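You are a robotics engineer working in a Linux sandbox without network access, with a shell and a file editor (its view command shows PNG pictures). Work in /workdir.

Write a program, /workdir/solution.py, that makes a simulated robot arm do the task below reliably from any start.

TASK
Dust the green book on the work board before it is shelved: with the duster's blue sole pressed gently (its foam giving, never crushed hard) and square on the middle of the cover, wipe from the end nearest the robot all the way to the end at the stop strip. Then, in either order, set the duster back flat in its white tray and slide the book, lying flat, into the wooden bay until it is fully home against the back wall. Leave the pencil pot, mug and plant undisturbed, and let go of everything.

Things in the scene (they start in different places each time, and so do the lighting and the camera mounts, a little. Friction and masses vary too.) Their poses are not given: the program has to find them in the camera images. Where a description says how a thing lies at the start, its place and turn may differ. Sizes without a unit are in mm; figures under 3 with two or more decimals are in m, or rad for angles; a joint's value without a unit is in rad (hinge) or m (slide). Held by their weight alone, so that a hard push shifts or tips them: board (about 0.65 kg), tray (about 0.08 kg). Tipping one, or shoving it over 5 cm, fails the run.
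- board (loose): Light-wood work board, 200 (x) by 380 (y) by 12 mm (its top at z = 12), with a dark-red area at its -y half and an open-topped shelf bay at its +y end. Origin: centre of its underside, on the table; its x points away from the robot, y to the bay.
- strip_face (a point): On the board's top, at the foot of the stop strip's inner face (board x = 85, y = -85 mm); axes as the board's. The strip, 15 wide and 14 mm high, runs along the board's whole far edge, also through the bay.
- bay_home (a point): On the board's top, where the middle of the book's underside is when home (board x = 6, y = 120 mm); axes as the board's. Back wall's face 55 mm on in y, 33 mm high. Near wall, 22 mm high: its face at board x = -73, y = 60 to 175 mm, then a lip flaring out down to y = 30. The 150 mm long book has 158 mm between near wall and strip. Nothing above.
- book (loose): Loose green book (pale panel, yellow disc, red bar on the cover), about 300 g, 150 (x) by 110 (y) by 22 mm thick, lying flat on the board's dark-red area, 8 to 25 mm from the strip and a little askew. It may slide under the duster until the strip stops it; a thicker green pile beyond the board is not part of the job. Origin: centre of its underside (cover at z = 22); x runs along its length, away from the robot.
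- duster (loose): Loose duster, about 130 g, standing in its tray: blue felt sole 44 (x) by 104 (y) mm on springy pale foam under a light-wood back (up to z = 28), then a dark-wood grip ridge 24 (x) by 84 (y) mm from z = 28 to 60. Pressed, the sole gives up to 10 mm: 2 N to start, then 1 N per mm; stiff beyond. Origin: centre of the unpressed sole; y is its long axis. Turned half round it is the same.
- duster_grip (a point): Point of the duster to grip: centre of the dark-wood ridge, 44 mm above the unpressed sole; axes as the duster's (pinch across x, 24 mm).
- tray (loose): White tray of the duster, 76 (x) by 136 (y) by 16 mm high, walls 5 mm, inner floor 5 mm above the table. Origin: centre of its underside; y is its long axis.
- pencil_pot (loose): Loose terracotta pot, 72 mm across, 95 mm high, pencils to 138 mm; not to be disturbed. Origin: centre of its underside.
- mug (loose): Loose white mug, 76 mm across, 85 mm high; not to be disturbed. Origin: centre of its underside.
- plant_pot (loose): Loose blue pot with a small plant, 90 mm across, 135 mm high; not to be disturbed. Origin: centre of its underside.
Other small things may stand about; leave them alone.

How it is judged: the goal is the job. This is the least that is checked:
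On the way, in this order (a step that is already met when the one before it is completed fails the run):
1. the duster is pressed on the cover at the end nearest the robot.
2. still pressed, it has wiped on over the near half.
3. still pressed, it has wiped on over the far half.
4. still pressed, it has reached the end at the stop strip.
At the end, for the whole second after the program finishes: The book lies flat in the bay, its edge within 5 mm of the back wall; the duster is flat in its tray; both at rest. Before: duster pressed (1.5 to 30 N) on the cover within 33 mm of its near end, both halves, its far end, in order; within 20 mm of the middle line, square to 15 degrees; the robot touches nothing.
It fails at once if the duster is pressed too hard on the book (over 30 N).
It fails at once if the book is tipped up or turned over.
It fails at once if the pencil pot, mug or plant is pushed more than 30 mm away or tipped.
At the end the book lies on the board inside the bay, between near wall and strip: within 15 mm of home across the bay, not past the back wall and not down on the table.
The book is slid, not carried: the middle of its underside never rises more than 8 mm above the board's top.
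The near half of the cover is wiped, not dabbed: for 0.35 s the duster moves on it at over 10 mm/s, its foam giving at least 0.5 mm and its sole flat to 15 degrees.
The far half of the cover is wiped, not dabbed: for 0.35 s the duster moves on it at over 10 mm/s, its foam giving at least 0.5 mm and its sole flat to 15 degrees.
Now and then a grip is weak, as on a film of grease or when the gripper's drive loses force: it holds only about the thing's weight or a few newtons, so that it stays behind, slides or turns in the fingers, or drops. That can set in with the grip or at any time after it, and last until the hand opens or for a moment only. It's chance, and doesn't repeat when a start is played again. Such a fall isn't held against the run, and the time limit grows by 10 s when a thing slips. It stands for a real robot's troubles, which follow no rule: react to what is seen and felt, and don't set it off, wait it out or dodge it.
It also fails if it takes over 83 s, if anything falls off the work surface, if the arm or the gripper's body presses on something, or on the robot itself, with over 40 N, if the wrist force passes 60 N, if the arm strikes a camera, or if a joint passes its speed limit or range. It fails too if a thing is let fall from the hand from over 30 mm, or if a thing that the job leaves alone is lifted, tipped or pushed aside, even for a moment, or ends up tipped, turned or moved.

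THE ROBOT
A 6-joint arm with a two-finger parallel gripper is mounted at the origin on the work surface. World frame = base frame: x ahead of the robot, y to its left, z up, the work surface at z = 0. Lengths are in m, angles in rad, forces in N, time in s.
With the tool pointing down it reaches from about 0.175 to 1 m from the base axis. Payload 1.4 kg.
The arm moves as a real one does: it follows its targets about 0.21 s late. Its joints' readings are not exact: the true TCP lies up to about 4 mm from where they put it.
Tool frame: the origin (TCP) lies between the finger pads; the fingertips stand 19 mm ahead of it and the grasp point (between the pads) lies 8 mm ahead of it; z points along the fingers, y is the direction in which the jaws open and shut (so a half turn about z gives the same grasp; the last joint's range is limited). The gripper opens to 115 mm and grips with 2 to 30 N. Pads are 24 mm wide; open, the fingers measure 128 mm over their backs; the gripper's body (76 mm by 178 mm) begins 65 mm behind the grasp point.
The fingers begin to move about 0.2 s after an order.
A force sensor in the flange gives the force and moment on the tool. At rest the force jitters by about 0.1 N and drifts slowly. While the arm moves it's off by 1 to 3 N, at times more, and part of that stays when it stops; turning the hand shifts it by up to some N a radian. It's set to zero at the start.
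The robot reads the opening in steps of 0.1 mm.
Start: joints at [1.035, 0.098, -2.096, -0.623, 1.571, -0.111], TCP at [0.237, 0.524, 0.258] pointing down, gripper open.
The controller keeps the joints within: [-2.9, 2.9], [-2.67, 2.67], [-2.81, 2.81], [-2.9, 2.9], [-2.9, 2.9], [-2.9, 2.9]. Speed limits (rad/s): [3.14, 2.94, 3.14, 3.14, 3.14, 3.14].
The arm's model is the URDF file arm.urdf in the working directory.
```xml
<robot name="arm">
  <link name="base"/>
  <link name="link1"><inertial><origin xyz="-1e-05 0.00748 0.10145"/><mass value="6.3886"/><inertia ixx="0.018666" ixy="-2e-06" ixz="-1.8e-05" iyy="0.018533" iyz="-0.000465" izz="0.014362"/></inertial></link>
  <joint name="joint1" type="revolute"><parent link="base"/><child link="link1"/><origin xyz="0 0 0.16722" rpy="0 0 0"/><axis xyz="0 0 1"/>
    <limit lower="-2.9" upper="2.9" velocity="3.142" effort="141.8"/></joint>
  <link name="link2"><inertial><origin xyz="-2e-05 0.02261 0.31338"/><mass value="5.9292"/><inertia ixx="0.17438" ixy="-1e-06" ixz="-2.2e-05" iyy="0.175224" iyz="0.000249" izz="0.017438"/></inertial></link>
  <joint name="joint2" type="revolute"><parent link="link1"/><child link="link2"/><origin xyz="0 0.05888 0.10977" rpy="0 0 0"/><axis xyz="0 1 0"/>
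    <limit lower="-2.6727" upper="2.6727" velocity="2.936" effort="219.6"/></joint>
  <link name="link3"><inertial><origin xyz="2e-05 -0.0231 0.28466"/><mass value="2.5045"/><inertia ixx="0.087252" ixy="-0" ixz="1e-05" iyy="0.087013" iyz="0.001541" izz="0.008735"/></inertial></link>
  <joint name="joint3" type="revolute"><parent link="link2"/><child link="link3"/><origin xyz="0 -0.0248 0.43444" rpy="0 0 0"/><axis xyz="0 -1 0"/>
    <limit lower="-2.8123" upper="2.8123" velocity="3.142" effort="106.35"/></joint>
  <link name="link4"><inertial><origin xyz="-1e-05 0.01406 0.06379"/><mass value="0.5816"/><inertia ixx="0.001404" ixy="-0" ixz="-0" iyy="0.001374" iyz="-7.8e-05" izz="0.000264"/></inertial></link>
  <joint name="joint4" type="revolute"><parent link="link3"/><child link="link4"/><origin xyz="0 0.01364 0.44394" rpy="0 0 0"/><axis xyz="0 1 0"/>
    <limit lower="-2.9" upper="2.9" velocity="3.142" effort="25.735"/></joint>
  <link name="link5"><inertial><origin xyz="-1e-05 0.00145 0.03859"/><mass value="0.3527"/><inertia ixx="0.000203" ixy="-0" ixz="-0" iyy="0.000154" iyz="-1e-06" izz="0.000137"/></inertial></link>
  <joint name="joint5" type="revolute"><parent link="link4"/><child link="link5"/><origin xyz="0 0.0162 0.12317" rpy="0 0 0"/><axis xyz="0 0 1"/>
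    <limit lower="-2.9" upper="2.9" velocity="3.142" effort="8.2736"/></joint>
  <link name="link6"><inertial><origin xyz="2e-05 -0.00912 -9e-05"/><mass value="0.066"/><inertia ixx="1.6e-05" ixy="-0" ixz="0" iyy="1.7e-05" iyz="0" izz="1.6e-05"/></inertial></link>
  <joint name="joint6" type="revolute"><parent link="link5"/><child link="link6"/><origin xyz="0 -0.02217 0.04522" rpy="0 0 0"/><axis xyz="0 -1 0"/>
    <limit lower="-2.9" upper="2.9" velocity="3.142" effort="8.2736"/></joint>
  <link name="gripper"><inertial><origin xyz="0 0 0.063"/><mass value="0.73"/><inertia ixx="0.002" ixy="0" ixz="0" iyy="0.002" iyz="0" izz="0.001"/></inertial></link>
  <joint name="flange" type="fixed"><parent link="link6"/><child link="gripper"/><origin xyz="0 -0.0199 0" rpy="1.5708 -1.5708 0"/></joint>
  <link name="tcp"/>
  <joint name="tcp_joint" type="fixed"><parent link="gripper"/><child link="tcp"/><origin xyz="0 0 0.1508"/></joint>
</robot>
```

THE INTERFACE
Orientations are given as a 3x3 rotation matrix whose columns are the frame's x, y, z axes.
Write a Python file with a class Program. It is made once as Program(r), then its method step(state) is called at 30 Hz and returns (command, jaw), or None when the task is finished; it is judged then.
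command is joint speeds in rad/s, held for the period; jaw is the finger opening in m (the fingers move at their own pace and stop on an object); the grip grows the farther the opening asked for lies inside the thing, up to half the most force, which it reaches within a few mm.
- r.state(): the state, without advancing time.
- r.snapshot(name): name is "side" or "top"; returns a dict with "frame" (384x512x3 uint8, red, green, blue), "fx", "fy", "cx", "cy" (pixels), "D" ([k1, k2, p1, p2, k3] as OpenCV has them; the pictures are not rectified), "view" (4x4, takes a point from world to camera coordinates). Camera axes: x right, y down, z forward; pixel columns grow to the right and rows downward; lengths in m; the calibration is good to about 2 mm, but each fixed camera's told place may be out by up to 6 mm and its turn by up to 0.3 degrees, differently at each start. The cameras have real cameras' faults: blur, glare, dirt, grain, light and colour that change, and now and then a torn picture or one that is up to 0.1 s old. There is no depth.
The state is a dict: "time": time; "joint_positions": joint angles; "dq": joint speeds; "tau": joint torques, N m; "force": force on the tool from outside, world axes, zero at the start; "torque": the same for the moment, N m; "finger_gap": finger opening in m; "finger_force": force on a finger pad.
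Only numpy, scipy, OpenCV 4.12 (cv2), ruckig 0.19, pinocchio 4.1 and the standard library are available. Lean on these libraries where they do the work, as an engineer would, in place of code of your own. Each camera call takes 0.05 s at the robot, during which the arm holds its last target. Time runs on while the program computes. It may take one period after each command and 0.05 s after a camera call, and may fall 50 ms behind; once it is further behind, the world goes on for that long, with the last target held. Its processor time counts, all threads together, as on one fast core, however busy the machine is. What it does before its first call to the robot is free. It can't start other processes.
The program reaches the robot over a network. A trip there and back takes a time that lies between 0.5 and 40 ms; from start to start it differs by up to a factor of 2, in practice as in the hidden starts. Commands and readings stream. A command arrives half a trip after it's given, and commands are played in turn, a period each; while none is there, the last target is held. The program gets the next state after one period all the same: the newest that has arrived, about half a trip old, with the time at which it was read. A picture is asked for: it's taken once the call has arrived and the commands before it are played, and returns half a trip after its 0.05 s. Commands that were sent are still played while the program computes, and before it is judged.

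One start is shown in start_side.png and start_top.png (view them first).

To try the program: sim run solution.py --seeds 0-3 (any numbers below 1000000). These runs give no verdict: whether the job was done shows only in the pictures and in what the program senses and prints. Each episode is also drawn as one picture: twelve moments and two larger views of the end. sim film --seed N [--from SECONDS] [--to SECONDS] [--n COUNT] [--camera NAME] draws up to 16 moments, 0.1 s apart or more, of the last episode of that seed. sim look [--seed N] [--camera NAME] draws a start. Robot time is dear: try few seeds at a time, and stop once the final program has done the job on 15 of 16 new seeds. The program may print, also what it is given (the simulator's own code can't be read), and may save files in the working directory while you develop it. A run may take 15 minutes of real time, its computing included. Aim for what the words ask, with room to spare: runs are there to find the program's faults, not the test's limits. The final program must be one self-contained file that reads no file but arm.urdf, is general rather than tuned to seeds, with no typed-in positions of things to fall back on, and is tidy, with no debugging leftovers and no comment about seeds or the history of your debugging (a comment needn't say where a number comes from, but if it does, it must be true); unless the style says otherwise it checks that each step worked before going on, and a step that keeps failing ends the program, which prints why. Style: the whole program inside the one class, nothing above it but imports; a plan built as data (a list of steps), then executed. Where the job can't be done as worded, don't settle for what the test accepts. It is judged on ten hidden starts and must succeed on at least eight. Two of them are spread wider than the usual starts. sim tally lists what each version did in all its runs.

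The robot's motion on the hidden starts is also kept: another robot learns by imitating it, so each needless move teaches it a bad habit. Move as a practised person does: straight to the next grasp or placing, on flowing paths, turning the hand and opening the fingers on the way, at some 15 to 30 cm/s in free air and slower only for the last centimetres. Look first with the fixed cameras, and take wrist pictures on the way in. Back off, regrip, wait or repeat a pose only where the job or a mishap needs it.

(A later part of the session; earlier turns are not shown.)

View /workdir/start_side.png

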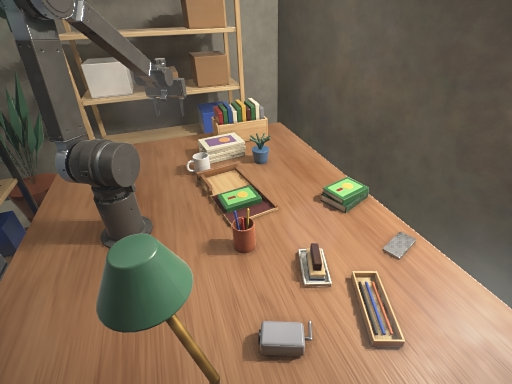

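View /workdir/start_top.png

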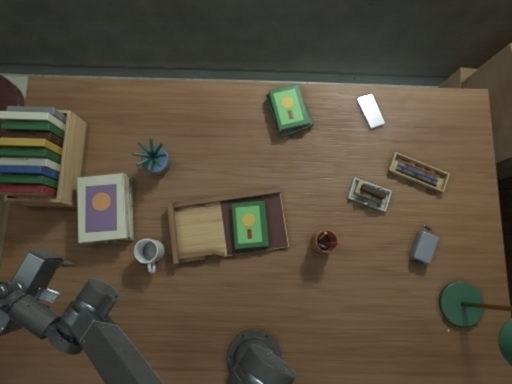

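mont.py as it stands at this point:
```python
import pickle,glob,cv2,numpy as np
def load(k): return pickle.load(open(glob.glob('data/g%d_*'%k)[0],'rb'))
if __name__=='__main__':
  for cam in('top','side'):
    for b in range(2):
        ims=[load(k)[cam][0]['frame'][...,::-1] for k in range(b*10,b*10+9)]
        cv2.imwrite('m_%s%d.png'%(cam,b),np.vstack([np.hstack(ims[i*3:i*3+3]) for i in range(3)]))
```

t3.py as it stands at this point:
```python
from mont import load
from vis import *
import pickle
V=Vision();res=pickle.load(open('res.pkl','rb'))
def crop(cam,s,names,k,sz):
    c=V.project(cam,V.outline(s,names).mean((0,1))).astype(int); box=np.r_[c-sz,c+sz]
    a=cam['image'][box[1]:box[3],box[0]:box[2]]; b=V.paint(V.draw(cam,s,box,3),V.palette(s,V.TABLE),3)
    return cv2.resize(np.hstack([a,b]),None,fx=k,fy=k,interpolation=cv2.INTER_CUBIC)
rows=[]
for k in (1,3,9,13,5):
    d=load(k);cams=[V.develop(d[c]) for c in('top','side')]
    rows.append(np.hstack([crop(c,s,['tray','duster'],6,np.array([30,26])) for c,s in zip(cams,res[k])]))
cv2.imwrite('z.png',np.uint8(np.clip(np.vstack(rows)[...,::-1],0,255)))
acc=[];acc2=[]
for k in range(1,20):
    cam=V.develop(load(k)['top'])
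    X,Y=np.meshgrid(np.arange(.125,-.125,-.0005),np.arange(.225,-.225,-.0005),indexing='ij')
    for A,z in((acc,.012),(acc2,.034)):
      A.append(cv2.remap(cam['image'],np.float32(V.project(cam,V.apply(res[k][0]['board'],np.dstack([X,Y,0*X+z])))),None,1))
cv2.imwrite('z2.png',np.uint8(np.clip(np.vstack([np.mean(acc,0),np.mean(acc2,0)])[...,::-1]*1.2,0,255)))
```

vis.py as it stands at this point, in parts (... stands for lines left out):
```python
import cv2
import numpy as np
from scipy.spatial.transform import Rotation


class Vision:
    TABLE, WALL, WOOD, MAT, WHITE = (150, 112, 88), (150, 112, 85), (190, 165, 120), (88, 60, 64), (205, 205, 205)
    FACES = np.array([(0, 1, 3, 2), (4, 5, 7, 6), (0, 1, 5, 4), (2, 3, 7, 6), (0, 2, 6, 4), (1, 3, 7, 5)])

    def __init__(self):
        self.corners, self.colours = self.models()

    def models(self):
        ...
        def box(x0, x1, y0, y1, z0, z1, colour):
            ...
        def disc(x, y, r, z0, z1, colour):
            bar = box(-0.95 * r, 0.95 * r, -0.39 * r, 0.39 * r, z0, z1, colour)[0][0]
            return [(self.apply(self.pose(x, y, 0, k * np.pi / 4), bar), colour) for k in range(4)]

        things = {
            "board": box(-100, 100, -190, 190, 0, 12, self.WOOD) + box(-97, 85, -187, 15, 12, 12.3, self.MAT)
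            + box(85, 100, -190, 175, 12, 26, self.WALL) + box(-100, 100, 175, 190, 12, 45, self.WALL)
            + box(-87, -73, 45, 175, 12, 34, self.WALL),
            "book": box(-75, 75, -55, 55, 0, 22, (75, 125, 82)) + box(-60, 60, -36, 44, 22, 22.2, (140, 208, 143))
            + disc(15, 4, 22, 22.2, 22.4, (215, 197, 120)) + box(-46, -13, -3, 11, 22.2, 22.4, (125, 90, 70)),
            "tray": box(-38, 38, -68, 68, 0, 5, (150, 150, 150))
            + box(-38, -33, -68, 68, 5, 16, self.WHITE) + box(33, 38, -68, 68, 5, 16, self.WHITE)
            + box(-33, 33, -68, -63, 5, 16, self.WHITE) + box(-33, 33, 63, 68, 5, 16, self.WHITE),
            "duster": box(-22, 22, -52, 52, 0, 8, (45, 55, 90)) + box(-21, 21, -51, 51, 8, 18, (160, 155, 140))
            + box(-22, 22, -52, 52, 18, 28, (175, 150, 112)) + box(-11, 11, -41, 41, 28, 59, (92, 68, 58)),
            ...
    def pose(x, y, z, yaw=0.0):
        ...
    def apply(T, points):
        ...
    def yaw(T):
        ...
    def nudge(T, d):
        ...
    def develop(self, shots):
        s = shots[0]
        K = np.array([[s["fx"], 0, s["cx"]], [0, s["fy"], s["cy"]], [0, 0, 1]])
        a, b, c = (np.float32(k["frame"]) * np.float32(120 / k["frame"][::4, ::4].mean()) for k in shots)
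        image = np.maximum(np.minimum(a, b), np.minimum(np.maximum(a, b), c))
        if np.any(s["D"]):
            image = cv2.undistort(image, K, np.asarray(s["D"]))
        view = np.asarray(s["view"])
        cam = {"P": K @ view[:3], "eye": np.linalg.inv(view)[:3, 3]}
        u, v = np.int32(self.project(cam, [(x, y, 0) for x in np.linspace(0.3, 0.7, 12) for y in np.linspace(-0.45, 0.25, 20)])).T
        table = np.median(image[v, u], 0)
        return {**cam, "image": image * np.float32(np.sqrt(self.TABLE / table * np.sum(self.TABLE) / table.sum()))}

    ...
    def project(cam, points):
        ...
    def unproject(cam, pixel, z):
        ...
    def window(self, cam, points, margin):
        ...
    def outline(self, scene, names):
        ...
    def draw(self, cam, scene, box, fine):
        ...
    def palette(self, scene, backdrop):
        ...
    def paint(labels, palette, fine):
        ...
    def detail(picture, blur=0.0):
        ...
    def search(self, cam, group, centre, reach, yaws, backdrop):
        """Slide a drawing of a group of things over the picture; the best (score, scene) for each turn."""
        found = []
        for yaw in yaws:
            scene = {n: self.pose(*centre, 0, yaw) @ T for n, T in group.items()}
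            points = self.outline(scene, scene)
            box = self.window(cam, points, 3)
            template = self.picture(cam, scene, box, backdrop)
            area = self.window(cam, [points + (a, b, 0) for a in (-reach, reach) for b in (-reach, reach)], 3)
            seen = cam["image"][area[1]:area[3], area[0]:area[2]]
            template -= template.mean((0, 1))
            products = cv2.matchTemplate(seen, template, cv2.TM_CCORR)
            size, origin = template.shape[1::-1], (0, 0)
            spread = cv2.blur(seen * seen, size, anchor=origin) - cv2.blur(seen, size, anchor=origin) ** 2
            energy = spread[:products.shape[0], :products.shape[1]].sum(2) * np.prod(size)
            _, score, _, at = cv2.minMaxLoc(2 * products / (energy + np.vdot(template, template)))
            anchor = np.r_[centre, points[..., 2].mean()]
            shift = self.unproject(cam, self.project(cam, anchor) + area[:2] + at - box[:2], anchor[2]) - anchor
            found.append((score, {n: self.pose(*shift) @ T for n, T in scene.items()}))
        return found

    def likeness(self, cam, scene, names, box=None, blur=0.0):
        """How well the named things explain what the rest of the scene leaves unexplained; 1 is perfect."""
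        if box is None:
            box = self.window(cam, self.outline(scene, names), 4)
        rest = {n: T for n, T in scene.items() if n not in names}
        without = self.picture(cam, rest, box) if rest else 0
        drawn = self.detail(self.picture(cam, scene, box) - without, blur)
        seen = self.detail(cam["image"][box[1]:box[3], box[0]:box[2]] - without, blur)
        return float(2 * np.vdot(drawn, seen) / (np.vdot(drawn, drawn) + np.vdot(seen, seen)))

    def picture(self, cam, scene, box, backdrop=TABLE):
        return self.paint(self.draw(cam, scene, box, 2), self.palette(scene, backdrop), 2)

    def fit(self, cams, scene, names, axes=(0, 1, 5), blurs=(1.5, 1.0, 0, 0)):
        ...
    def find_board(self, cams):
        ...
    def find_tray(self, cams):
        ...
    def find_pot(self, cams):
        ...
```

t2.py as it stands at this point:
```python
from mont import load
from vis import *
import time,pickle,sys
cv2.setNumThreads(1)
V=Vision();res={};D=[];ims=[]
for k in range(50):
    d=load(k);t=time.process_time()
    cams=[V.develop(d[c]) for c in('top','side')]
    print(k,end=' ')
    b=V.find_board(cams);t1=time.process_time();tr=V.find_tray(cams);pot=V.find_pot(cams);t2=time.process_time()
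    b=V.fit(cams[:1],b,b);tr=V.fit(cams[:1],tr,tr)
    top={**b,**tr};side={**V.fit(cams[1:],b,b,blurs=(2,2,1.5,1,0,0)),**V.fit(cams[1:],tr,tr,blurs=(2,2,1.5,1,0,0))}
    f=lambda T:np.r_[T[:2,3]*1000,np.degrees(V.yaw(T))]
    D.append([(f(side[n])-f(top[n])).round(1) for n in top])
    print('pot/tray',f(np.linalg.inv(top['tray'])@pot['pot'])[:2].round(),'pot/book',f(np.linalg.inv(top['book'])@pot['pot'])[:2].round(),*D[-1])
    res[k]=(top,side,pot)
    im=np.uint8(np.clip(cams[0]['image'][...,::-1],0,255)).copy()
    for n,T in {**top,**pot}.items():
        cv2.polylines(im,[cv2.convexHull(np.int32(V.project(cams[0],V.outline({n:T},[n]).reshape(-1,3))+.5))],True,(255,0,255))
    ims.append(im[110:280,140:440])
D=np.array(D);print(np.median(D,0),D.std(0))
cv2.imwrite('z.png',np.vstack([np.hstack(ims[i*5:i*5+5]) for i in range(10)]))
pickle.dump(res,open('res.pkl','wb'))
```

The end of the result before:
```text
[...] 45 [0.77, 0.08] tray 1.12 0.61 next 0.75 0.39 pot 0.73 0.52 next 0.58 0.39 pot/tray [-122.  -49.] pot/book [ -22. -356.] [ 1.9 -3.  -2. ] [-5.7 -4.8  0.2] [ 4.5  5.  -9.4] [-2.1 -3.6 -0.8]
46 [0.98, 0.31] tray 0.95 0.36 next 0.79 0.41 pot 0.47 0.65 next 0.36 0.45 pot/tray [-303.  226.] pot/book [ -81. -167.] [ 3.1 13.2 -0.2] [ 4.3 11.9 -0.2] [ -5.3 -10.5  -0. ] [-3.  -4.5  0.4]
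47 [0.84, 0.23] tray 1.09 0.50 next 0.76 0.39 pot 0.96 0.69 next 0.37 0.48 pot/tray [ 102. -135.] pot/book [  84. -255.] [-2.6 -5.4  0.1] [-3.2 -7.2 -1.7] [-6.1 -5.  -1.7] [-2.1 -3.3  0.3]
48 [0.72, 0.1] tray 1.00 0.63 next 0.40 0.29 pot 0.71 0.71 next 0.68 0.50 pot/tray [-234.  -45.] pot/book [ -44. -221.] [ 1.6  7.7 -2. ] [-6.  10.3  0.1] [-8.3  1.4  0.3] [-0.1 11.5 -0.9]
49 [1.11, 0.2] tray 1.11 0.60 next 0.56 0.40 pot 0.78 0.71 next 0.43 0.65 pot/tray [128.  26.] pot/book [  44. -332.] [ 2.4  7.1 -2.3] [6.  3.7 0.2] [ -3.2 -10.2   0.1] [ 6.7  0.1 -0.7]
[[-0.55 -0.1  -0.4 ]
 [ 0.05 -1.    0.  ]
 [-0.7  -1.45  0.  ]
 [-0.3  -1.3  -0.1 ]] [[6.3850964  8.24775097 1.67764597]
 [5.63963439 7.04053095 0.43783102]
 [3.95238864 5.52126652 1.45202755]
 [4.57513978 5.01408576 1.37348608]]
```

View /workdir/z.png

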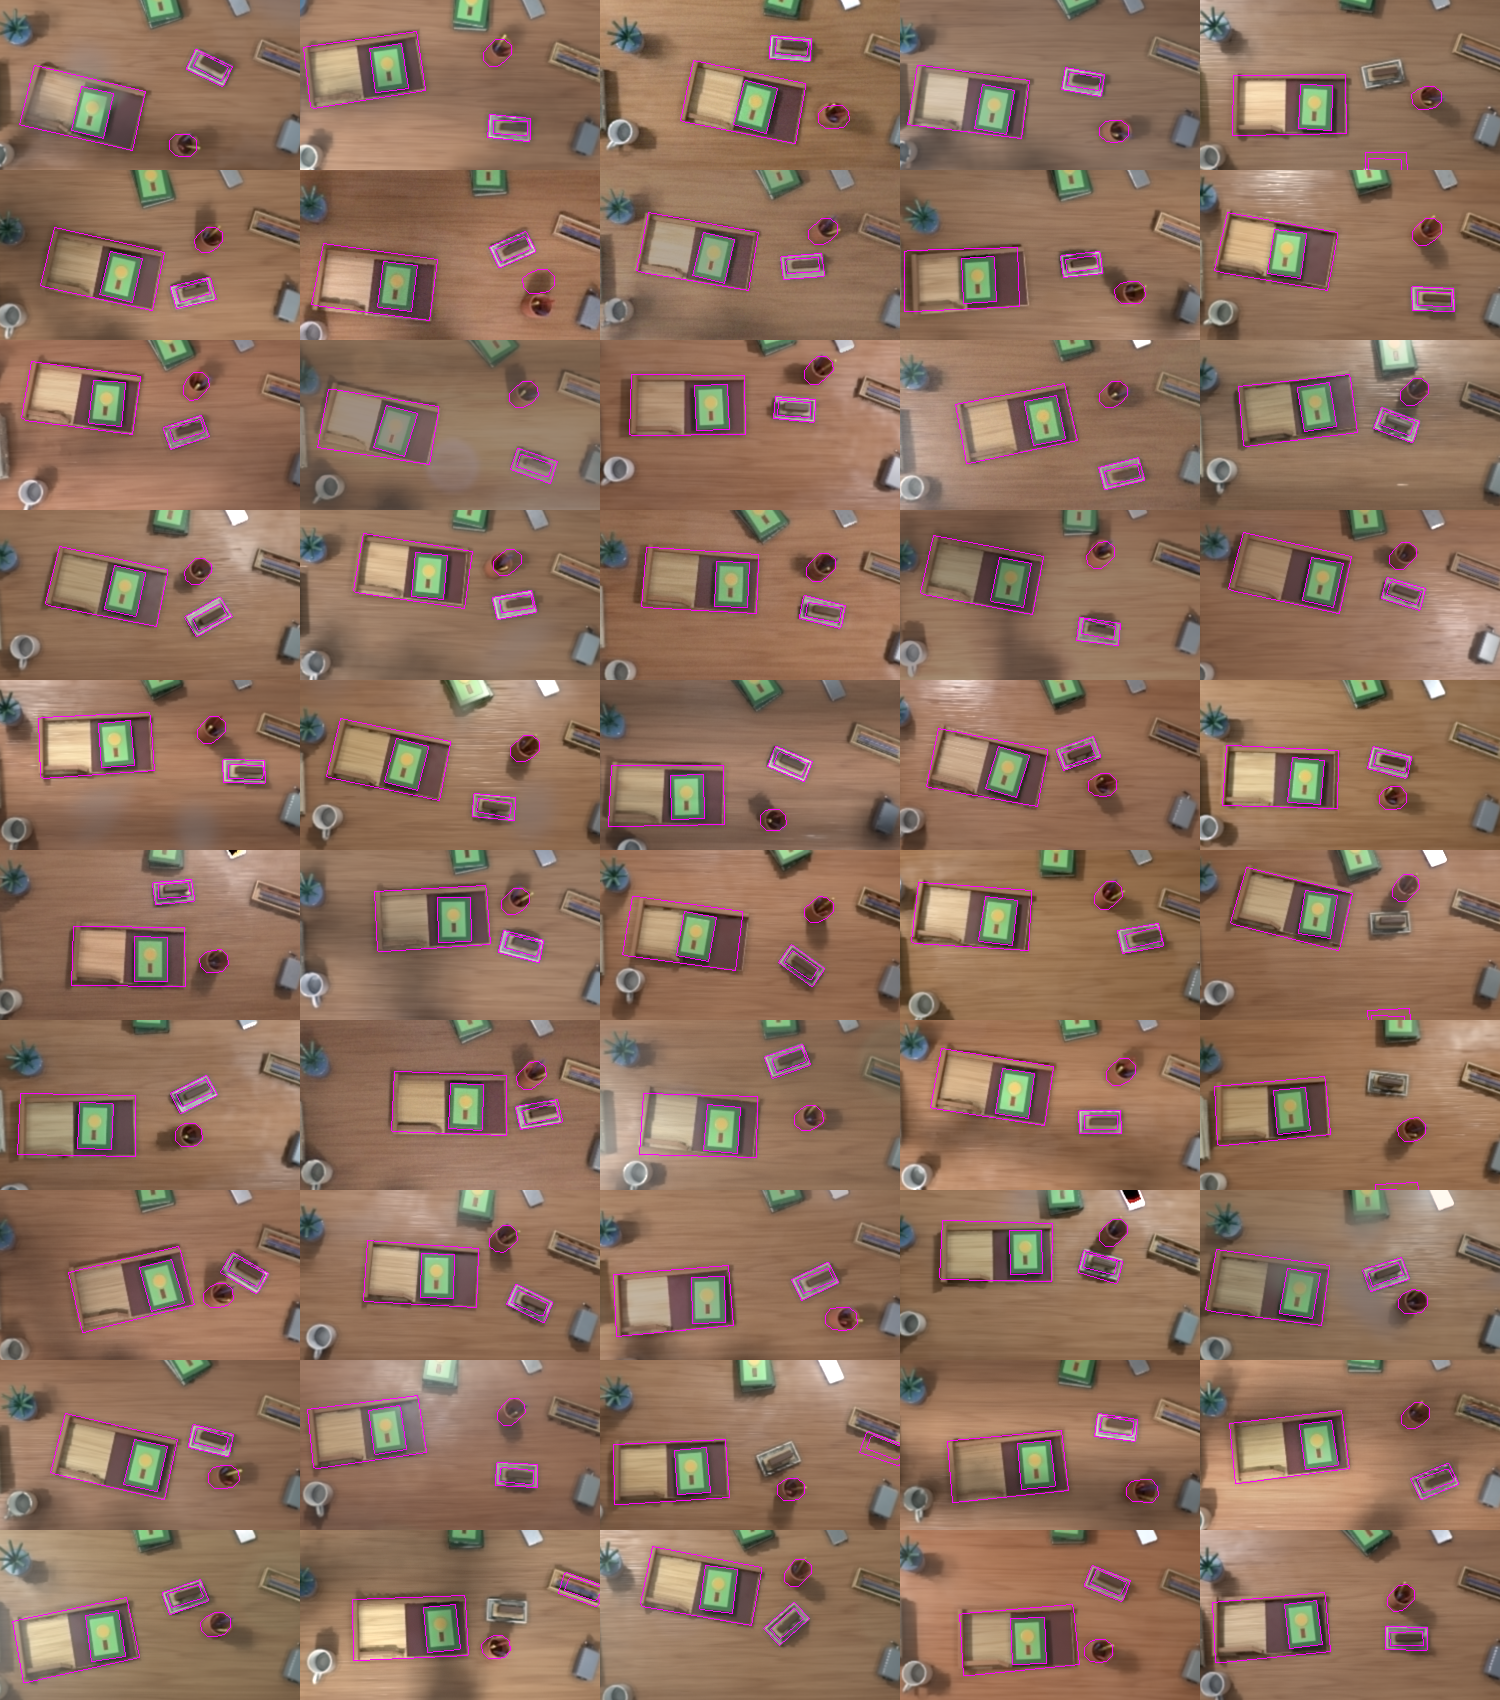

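```bash
cd /workdir; cat > t3.py <<'E'
from mont import load
from vis import *
import pickle
V=Vision();res=pickle.load(open('res.pkl','rb'))
def crop(cam,p,k,sz):
    c=V.project(cam,p).astype(int); box=np.r_[c-sz,c+sz]
    return cv2.resize(cam['image'][box[1]:box[3],box[0]:box[2]],None,fx=k,fy=k,interpolation=cv2.INTER_CUBIC)
A=[];B=[]
for k,p in((4,(.546,-.215,.02)),(29,(.52,-.23,.02)),(34,(.57,-.24,.02)),(42,(.44,-.22,.02)),(46,(.52,-.28,.02))):
    d=load(k);cams=[V.develop(d[c]) for c in('top','side')]
    A.append(np.vstack([crop(c,p,5,np.array([32,32])) for c in cams]))
for k in (7,14,19,38,30):
    d=load(k);cams=[V.develop(d[c]) for c in('top','side')]
    P=V.fit(cams[:1],res[k][2],['pot'],axes=(0,1))['pot'];r=[]
    for c in cams:
        if c is cams[1]: P=V.fit(cams[1:],{'pot':P},['pot'],axes=(0,1))['pot']
        p=P[:3,3]+[0,0,.08];im=crop(c,p,5,np.array([32,32]));o=V.project(c,p).astype(int)-32
        a=np.linspace(0,6.28,30)
        for z,rad in((.138,.03),(.095,.036)):
          for q in (V.project(c,P[:3,3]+np.c_[rad*np.cos(a),rad*np.sin(a),0*a+z])-o+.5)*5: cv2.circle(im,tuple(np.int32(q)),1,(255,255,255) if z>.1 else (0,255,255),-1)
        r.append(im)
    B.append(np.vstack(r))
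cv2.imwrite('z.png',np.uint8(np.clip(np.vstack([np.hstack(A),np.hstack(B)])[...,::-1],0,255)))
d=load(3)
cv2.imwrite('z2.png',cv2.resize(np.hstack([d['top'][0]['frame'][240:384,0:160],d['side'][0]['frame'][0:144,100:240]])[...,::-1],None,fx=5,fy=5,interpolation=cv2.INTER_CUBIC))
E
python3 t3.py
```

View /workdir/z.png

View /workdir/z2.png

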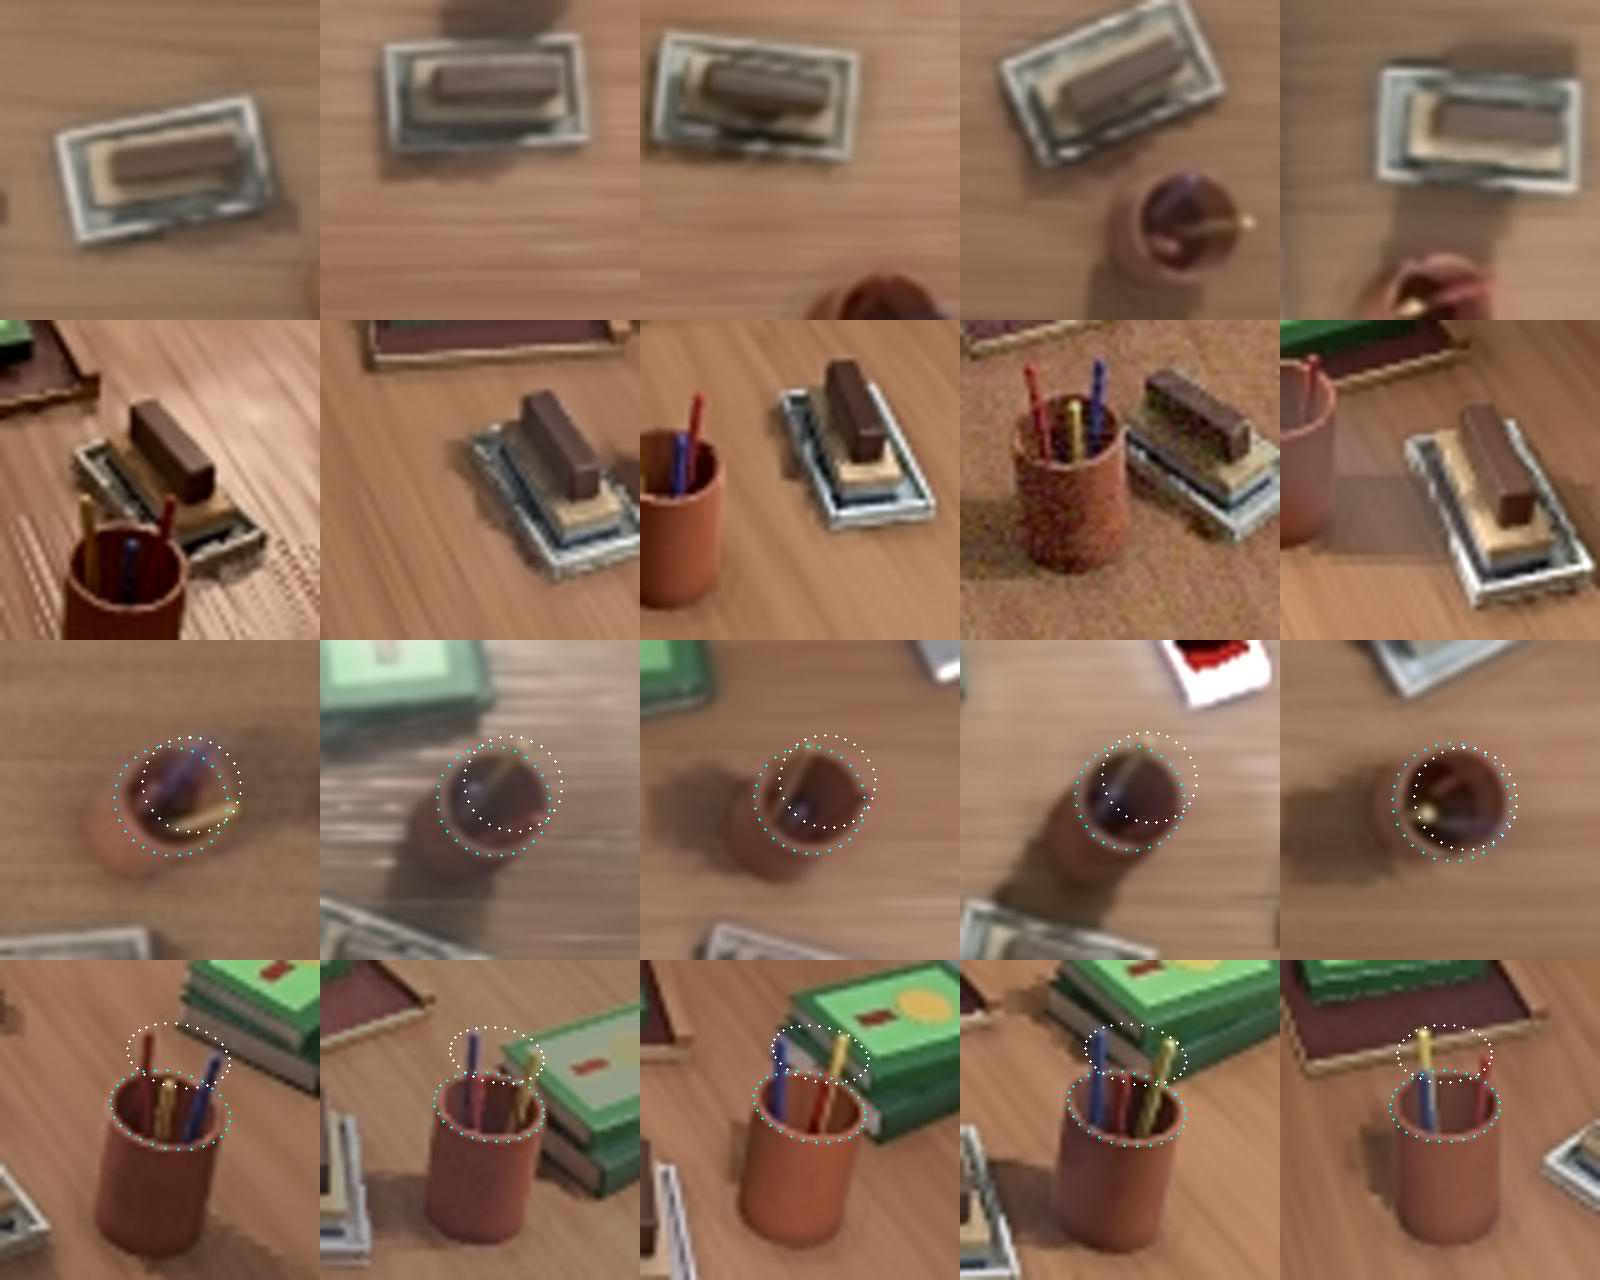

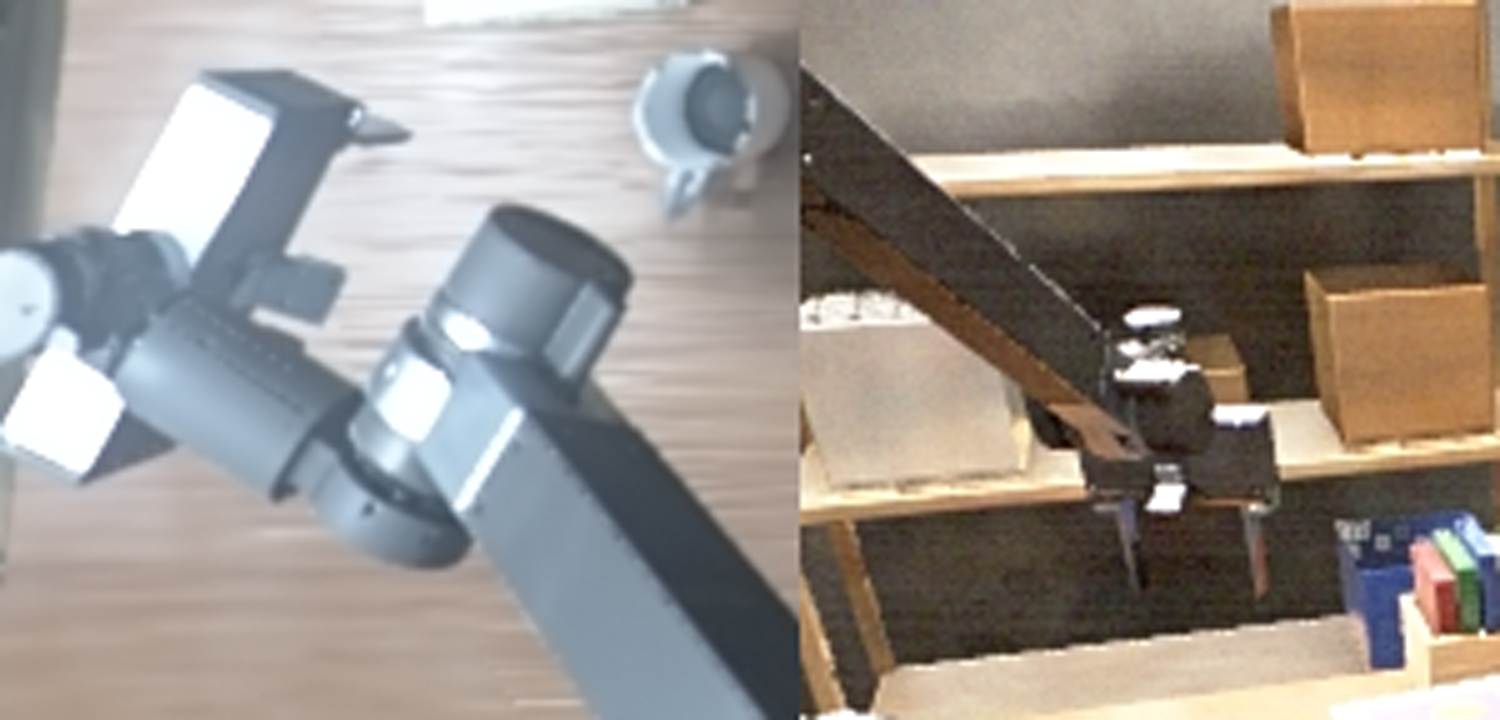

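```bash
cd /workdir; python3 - <<'E'
s=open('vis.py').read()
s=s.replace("box(-38, 38, -68, 68, 0, 5, (150, 150, 150))","box(-38, 38, -68, 68, 0, 5, (115, 115, 112))")
s=s.replace("(88, 60, 64), (205, 205, 205)","(88, 60, 64), (195, 195, 192)")
s=s.replace("28, 59, (92, 68, 58))","28, 59, (108, 82, 70))").replace("18, 28, (175, 150, 112))","18, 28, (175, 150, 115))")
s=s.replace("    FACES =","    HUES = np.float32([(0.2, 0.4, 0.1), (-0.8, 0, 0.8), (-0.6, 1.2, -0.6)])\n    FACES =")
s=s.replace('''        return self.paint(self.draw(cam, scene, box, 2), self.palette(scene, backdrop), 2)''','''        return cv2.transform(self.paint(self.draw(cam, scene, box, 2), self.palette(scene, backdrop), 2), self.HUES)''')
s=s.replace('seen = cam["image"][area[1]','seen = cam["hues"][area[1]').replace('self.detail(cam["image"][box[1]:box[3], box[0]:box[2]] - without','self.detail(cam["hues"][box[1]:box[3], box[0]:box[2]] - without')
s=s.replace('''        return {**cam, "image": image * np.float32(np.sqrt(self.TABLE / table * np.sum(self.TABLE) / table.sum()))}''','''        image *= np.float32(np.sqrt(self.TABLE / table * np.sum(self.TABLE) / table.sum()))
        return {**cam, "image": image, "hues": cv2.transform(image, self.HUES)}''')
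open('vis.py','w').write(s)
s=open('t2.py').read()
s=s.replace("print('pot/tray',","print('book',f(np.linalg.inv(top['board'])@top['book']).round(),'pot/tray',").replace(",'pot/book',f(np.linalg.inv(top['book'])@pot['pot'])[:2].round(),*D[-1])",",D[-1][0],D[-1][3])")
open('t2.py','w').write(s)
E
OMP_NUM_THREADS=1 python3 t2.py; python3 - <<'E'
import pinocchio as pin,numpy as np
m=pin.buildModelFromUrdf('/workdir/arm.urdf');d=m.createData();pin.framesForwardKinematics(m,d,np.array([1.035, 0.098, -2.096, -0.623, 1.571, -0.111]));print(d.oMf[m.getFrameId('tcp')])
E
```

View /workdir/z.png

```text
0 [0.27, 0.82] tray 1.46 0.73 next 0.75 0.39 pot 0.56 0.49 next 0.36 0.35 book [-10. -34.   1.] pot/tray [-282.  -18.] [-3.8 -7.7 -0.6] [-2.2 -4.3  0.1]
1 [0.88, 0.26] tray 1.28 0.64 next 0.68 0.38 pot 0.46 0.59 next 0.24 0.25 book [-10. -82.  -0.] pot/tray [241.  64.] [  3.7 -15.5   0.6] [  0.8 -12.5  -2.3]
2 [0.7, 0.16] tray 1.43 0.75 next 0.48 0.36 pot 0.66 0.58 next 0.24 0.30 book [ -7. -31.  -3.] pot/tray [-219. -133.] [ 4.6  9.8 -0.2] [ 3.7  6.6 -1.5]
3 [0.86, 0.17] tray 1.53 0.73 next 0.13 0.36 pot 0.91 0.54 next 0.25 0.28 book [-14. -87.  -3.] pot/tray [-152. -119.] [-2.3  5.3  0.8] [ 2.   3.9 -0.8]
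4 [0.96, 0.19] tray 0.90 0.62 next 0.18 0.32 pot 0.89 0.59 next 0.40 0.41 book [-11. -87.  -4.] pot/tray [-112. -115.] [ 4.8 -3.3 -0.7] [ 3.2  6.8 -1. ]
5 [1.02, 0.27] tray 1.24 0.54 next 0.56 0.37 pot 0.65 0.68 next 0.28 0.56 book [-13. -65.  -1.] pot/tray [160. -88.] [-4.  -5.5  1.2] [ 1.2 -8.1 -0.6]
6 [1.01, 0.15] tray 1.15 0.69 next 0.61 0.36 pot 0.67 0.64 next 0.31 0.31 book [ -4. -71.   1.] pot/tray [-200.   31.] [-4.7  9.2  1.2] [2.1 6.5 0.6]
7 [0.84] tray 1.00 0.60 next 0.46 0.36 pot 0.70 0.63 next 0.19 0.30 book [-11. -64.  -3.] pot/tray [108. -72.] [-12.4  -5.3   0. ] [-7.8 -3.  -1.6]
8 [0.73, 0.31] tray 1.26 0.61 next 0.00 0.00 pot 0.80 0.65 next 0.18 0.44 book [ -5. -55.   1.] pot/tray [-114. -138.] [-2.1 -9.3  1.4] [ 1.1 -1.9  0.5]
9 [0.98, 0.19] tray 1.36 0.66 next 0.00 0.00 pot 1.13 0.68 next 0.36 0.35 book [ -1. -35.   2.] pot/tray [218.  27.] [ 1.1 10.8  0.4] [-0.3  6.1 -0.8]
10 [0.89, 0.17] tray 1.17 0.60 next 0.00 0.00 pot 0.76 0.60 next 0.23 0.31 book [ -9. -90.   2.] pot/tray [132. -77.] [ 7.   8.7 -1.1] [2.3 6.2 1.3]
11 [0.16, 0.87] tray 0.77 0.52 next 0.09 0.33 pot 0.64 0.53 next 0.20 0.46 book [-11. -58.  -3.] pot/tray [209. 116.] [ 8.3  9.3 -0.6] [10.3  5.   1.3]
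12 [1.24] tray 1.42 0.59 next 0.52 0.36 pot 0.73 0.70 next 0.22 0.41 book [ -9. -78.   2.] pot/tray [130. -63.] [-3.2 -1.4  0.1] [-2.  -1.2 -0.9]
13 [0.97, 0.27] tray 0.90 0.65 next 0.10 0.34 pot 0.86 0.57 next 0.19 0.29 book [-12. -96.  -1.] pot/tray [263. -32.] [-6.1 -8.  -0.6] [-4.8 -5.4  1.5]
14 [0.95, 0.37] tray 1.26 0.58 next 0.59 0.30 pot 0.90 0.68 next 0.16 0.35 book [  1. -65.   2.] pot/tray [116. -11.] [ -3.6 -11.3  -0.4] [-3.3 -4.6 -1. ]
15 [1.18] tray 1.47 0.69 next 0.51 0.34 pot 1.09 0.72 next 0.25 0.52 book [ -4. -61.  -2.] pot/tray [149. -39.] [-1.5 -5.3 -0.6] [-1.1  0.4  1.1]
16 [0.83] tray 1.07 0.69 next 0.00 0.00 pot 0.44 0.55 next 0.28 0.29 book [-10. -64.   2.] pot/tray [141.  43.] [ 8.5 -6.9  1.4] [ 6.1 -5.7 -0.9]
17 [1.18] tray 1.30 0.71 next 0.22 0.37 pot 0.90 0.72 next 0.17 0.26 book [  -8. -103.    0.] pot/tray [136.  40.] [11.2  0.  -1.8] [ 5.7  1.6 -0.9]
18 [1.17, 0.26] tray 1.27 0.58 next 0.71 0.36 pot 0.72 0.57 next 0.46 0.56 book [ -7. -98.  -0.] pot/tray [250.  32.] [-0.5  5.5 -0.6] [-3.5  0.3  0.3]
19 [1.25, 0.46] tray 1.44 0.69 next 0.54 0.32 pot 0.91 0.76 next 0.25 0.34 book [  -8. -112.   -0.] pot/tray [115.  44.] [-0.6 -2.9 -0.2] [-2.1 -4.6 -0.5]
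20 [0.96] tray 1.17 0.62 next 0.37 0.36 pot 0.97 0.65 next 0.30 0.34 book [ -4. -67.   1.] pot/tray [129. 120.] [-1.4  6.  -2.3] [ 4.7  3.5 -1.8]
21 [0.99, 0.35] tray 1.18 0.54 next 0.38 0.31 pot 1.17 0.76 next 0.36 0.37 book [ -7. -61.  -3.] pot/tray [196. -82.] [-7.7 -2.1  0.5] [-3.4  1.  -0.7]
22 [0.98, 0.14] tray 1.42 0.72 next 0.75 0.35 pot 0.82 0.69 next 0.39 0.43 book [ -6. -67.   1.] pot/tray [-210.  -12.] [ 4.6  0.4 -3. ] [-3.4  1.1  0.9]
23 [0.88, 0.26] tray 0.79 0.53 next 0.10 0.35 pot 0.81 0.70 next 0.31 0.30 book [ -7. -68.  -0.] pot/tray [-130.  -26.] [-14.1  -8.8   2. ] [-4.5 -4.6 -1. ]
24 [0.96, 0.22] tray 1.30 0.75 next 0.12 0.37 pot 0.55 0.61 next 0.27 0.25 book [-11. -82.  -3.] pot/tray [-122.  -22.] [ 2.1 -4.4  0.1] [  2.4 -10.3  -1. ]
25 [0.84, 0.41] tray 0.93 0.60 next 0.37 0.29 pot 0.90 0.73 next 0.25 0.38 book [-10. -74.  -1.] pot/tray [-258.  -94.] [ 1.6  6.1 -2.6] [8.1 4.1 2.6]
26 [1.04, 0.23] tray 1.07 0.57 next 0.00 0.00 pot 0.51 0.62 next 0.18 0.29 book [-10. -73.  -3.] pot/tray [137.  64.] [ 5.7 -4.6 -0.2] [ 7.6 -2.7 -0.3]
27 [0.41, 0.2] tray 0.91 0.64 next 0.19 0.35 pot 0.97 0.73 next 0.31 0.37 book [ -7. -44.  -1.] pot/tray [182.  66.] [-16.4 -24.1   1.5] [-8.9 -0.1 -0.9]
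28 [0.98, 0.38] tray 1.22 0.70 next 0.00 0.00 pot 0.83 0.60 next 0.38 0.43 book [-10. -86.  -4.] pot/tray [154.  89.] [-4.6  1.5 -3.8] [-1.5 -0.  -1.5]
29 [0.93, 0.34] tray 1.18 0.51 next 0.12 0.32 pot 0.90 0.66 next 0.30 0.50 book [  2. -91.   4.] pot/tray [114. -52.] [-2.8 -9.5 -0.4] [-0.7 -0.6 -1.7]
30 [1.04, 0.13] tray 1.09 0.69 next 0.40 0.37 pot 0.99 0.71 next 0.27 0.56 book [ -3. -58.  -1.] pot/tray [-110.   90.] [ 0.3 10.4  2.1] [5.2 4.2 1.7]
31 [0.97, 0.18] tray 0.89 0.47 next 0.00 0.00 pot 0.56 0.52 next 0.24 0.30 book [-10. -55.  -1.] pot/tray [126.  10.] [-14.   -5.1   1. ] [-10.2  -3.4   0.7]
32 [0.8, 0.14] tray 1.40 0.76 next 0.15 0.36 pot 0.72 0.63 next 0.36 0.42 book [-10. -75.  -4.] pot/tray [-210.   14.] [11.9  0.3 -5.1] [ 3.2 -2.3 -2.1]
33 [1.05, 0.27] tray 1.57 0.73 next 0.47 0.38 pot 0.88 0.67 next 0.25 0.26 book [ -9. -76.   0.] pot/tray [161. -67.] [-2.3 -8.2 -0.8] [-2.6 -5.3 -0.7]
34 [1.14, 0.1] tray 1.17 0.57 next 0.30 0.30 pot 0.98 0.71 next 0.20 0.52 book [ -7. -66.   0.] pot/tray [-157.  -83.] [-0.7  6.8 -3.7] [ 3.   1.6 -0.1]
35 [0.83, 0.33] tray 1.21 0.63 next 0.05 0.33 pot 0.57 0.63 next 0.21 0.29 book [-11. -99.   0.] pot/tray [-124.   42.] [ 1.1 -9.6 -3.1] [-4.4 -3.2 -3. ]
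36 [0.94, 0.22] tray 1.12 0.68 next 0.00 0.00 pot 0.88 0.67 next 0.29 0.38 book [ -3. -50.   1.] pot/tray [151. 181.] [-0.9  6.5 -1.6] [0.8 4.9 0.4]
37 [1.13, 0.18] tray 1.41 0.72 next 0.00 0.00 pot 0.79 0.62 next 0.21 0.23 book [  -9. -115.   -3.] pot/tray [-143.   -9.] [-5.6 -3.6  0.4] [-2.2 -1.4  0.9]
38 [1.0, 0.39] tray 1.18 0.52 next 0.36 0.31 pot 1.08 0.68 next 0.25 0.47 book [  -4. -100.    2.] pot/tray [117.  -7.] [-11.1   5.7   2.1] [-1.9  2.9 -1.6]
39 [1.01, 0.36] tray 0.92 0.63 next 0.40 0.34 pot 1.00 0.80 next 0.14 0.36 book [  -7. -105.   -1.] pot/tray [-116.  -41.] [-2.1 -3.2  2.7] [5.5 0.5 3.6]
40 [0.88, 0.23] tray 0.57 0.70 next 0.24 0.38 pot 0.53 0.58 next 0.19 0.27 book [  -7. -105.   -1.] pot/tray [-112.  -50.] [12.9 12.4 -0.2] [13.5  8.7  0.3]
41 [1.16, 0.29] tray 1.29 0.56 next 0.12 0.35 pot 1.05 0.60 next 0.39 0.47 book [ -7. -68.   0.] pot/tray [210.  32.] [ 3.9 -0.2 -0.1] [ 3.3 -1.6 -0.3]
42 [0.81, 0.34] tray 0.60 0.46 next 0.29 0.31 pot 0.73 0.67 next 0.43 0.43 book [ -3. -70.   1.] pot/tray [-108.   11.] [-0.9 18.1 -1.4] [3.4 8.4 1.9]
43 [1.04, 0.34] tray 1.02 0.68 next 0.62 0.39 pot 0.70 0.54 next 0.19 0.26 book [ -6. -93.  -1.] pot/tray [-204.  -91.] [ 5.9 -9.3  0.4] [ 4.  -6.4  0.6]
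44 [0.91] tray 1.04 0.67 next 0.11 0.38 pot 0.85 0.75 next 0.20 0.39 book [ -9. -98.  -0.] pot/tray [223. -15.] [-6.  11.8 -0.8] [-4.6  9.4  0.1]
45 [0.82, 0.14] tray 1.16 0.69 next 0.11 0.36 pot 0.69 0.55 next 0.45 0.29 book [-10. -95.  -3.] pot/tray [-123.  -52.] [ 1.9 -3.  -2. ] [-1.9 -3.8 -1.2]
46 [0.92, 0.29] tray 0.97 0.53 next 0.41 0.31 pot 0.63 0.63 next 0.23 0.28 book [  -7. -105.    3.] pot/tray [-131.   44.] [ 3.1 13.2 -0.2] [1.  8.1 1.3]
47 [0.85, 0.2] tray 1.27 0.65 next 0.08 0.36 pot 0.96 0.67 next 0.28 0.36 book [ -1. -59.   3.] pot/tray [ 105. -132.] [-4.3 -6.   0.4] [-2.  -3.8  0.6]
48 [0.72, 0.22] tray 0.89 0.74 next 0.40 0.37 pot 0.72 0.68 next 0.48 0.40 book [ -8. -29.  -3.] pot/tray [-235.  -45.] [ 1.5  8.4 -2.2] [-0.1 12.1 -0.6]
49 [1.06, 0.17] tray 1.17 0.62 next 0.16 0.37 pot 0.78 0.71 next 0.30 0.51 book [  -3. -107.    1.] pot/tray [128.  27.] [ 2.4  7.1 -2.3] [ 6.   0.3 -0.3]
[[-0.8  -1.75 -0.2 ]
 [ 0.05 -1.    0.05]
 [-0.65 -1.45  0.  ]
 [ 0.8   0.15 -0.4 ]] [[6.40320045 8.48854192 1.634514  ]
 [5.62972966 7.02639709 0.46279153]
 [3.90511664 4.34177107 1.84638133]
 [4.68637856 5.29303089 1.29197678]]
  R =
    0.412139     0.911121 -0.000282458
    0.911121    -0.412139 -6.96366e-05
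-0.000179859 -0.000228654           -1
  p = 0.236689 0.523929  0.25734
```

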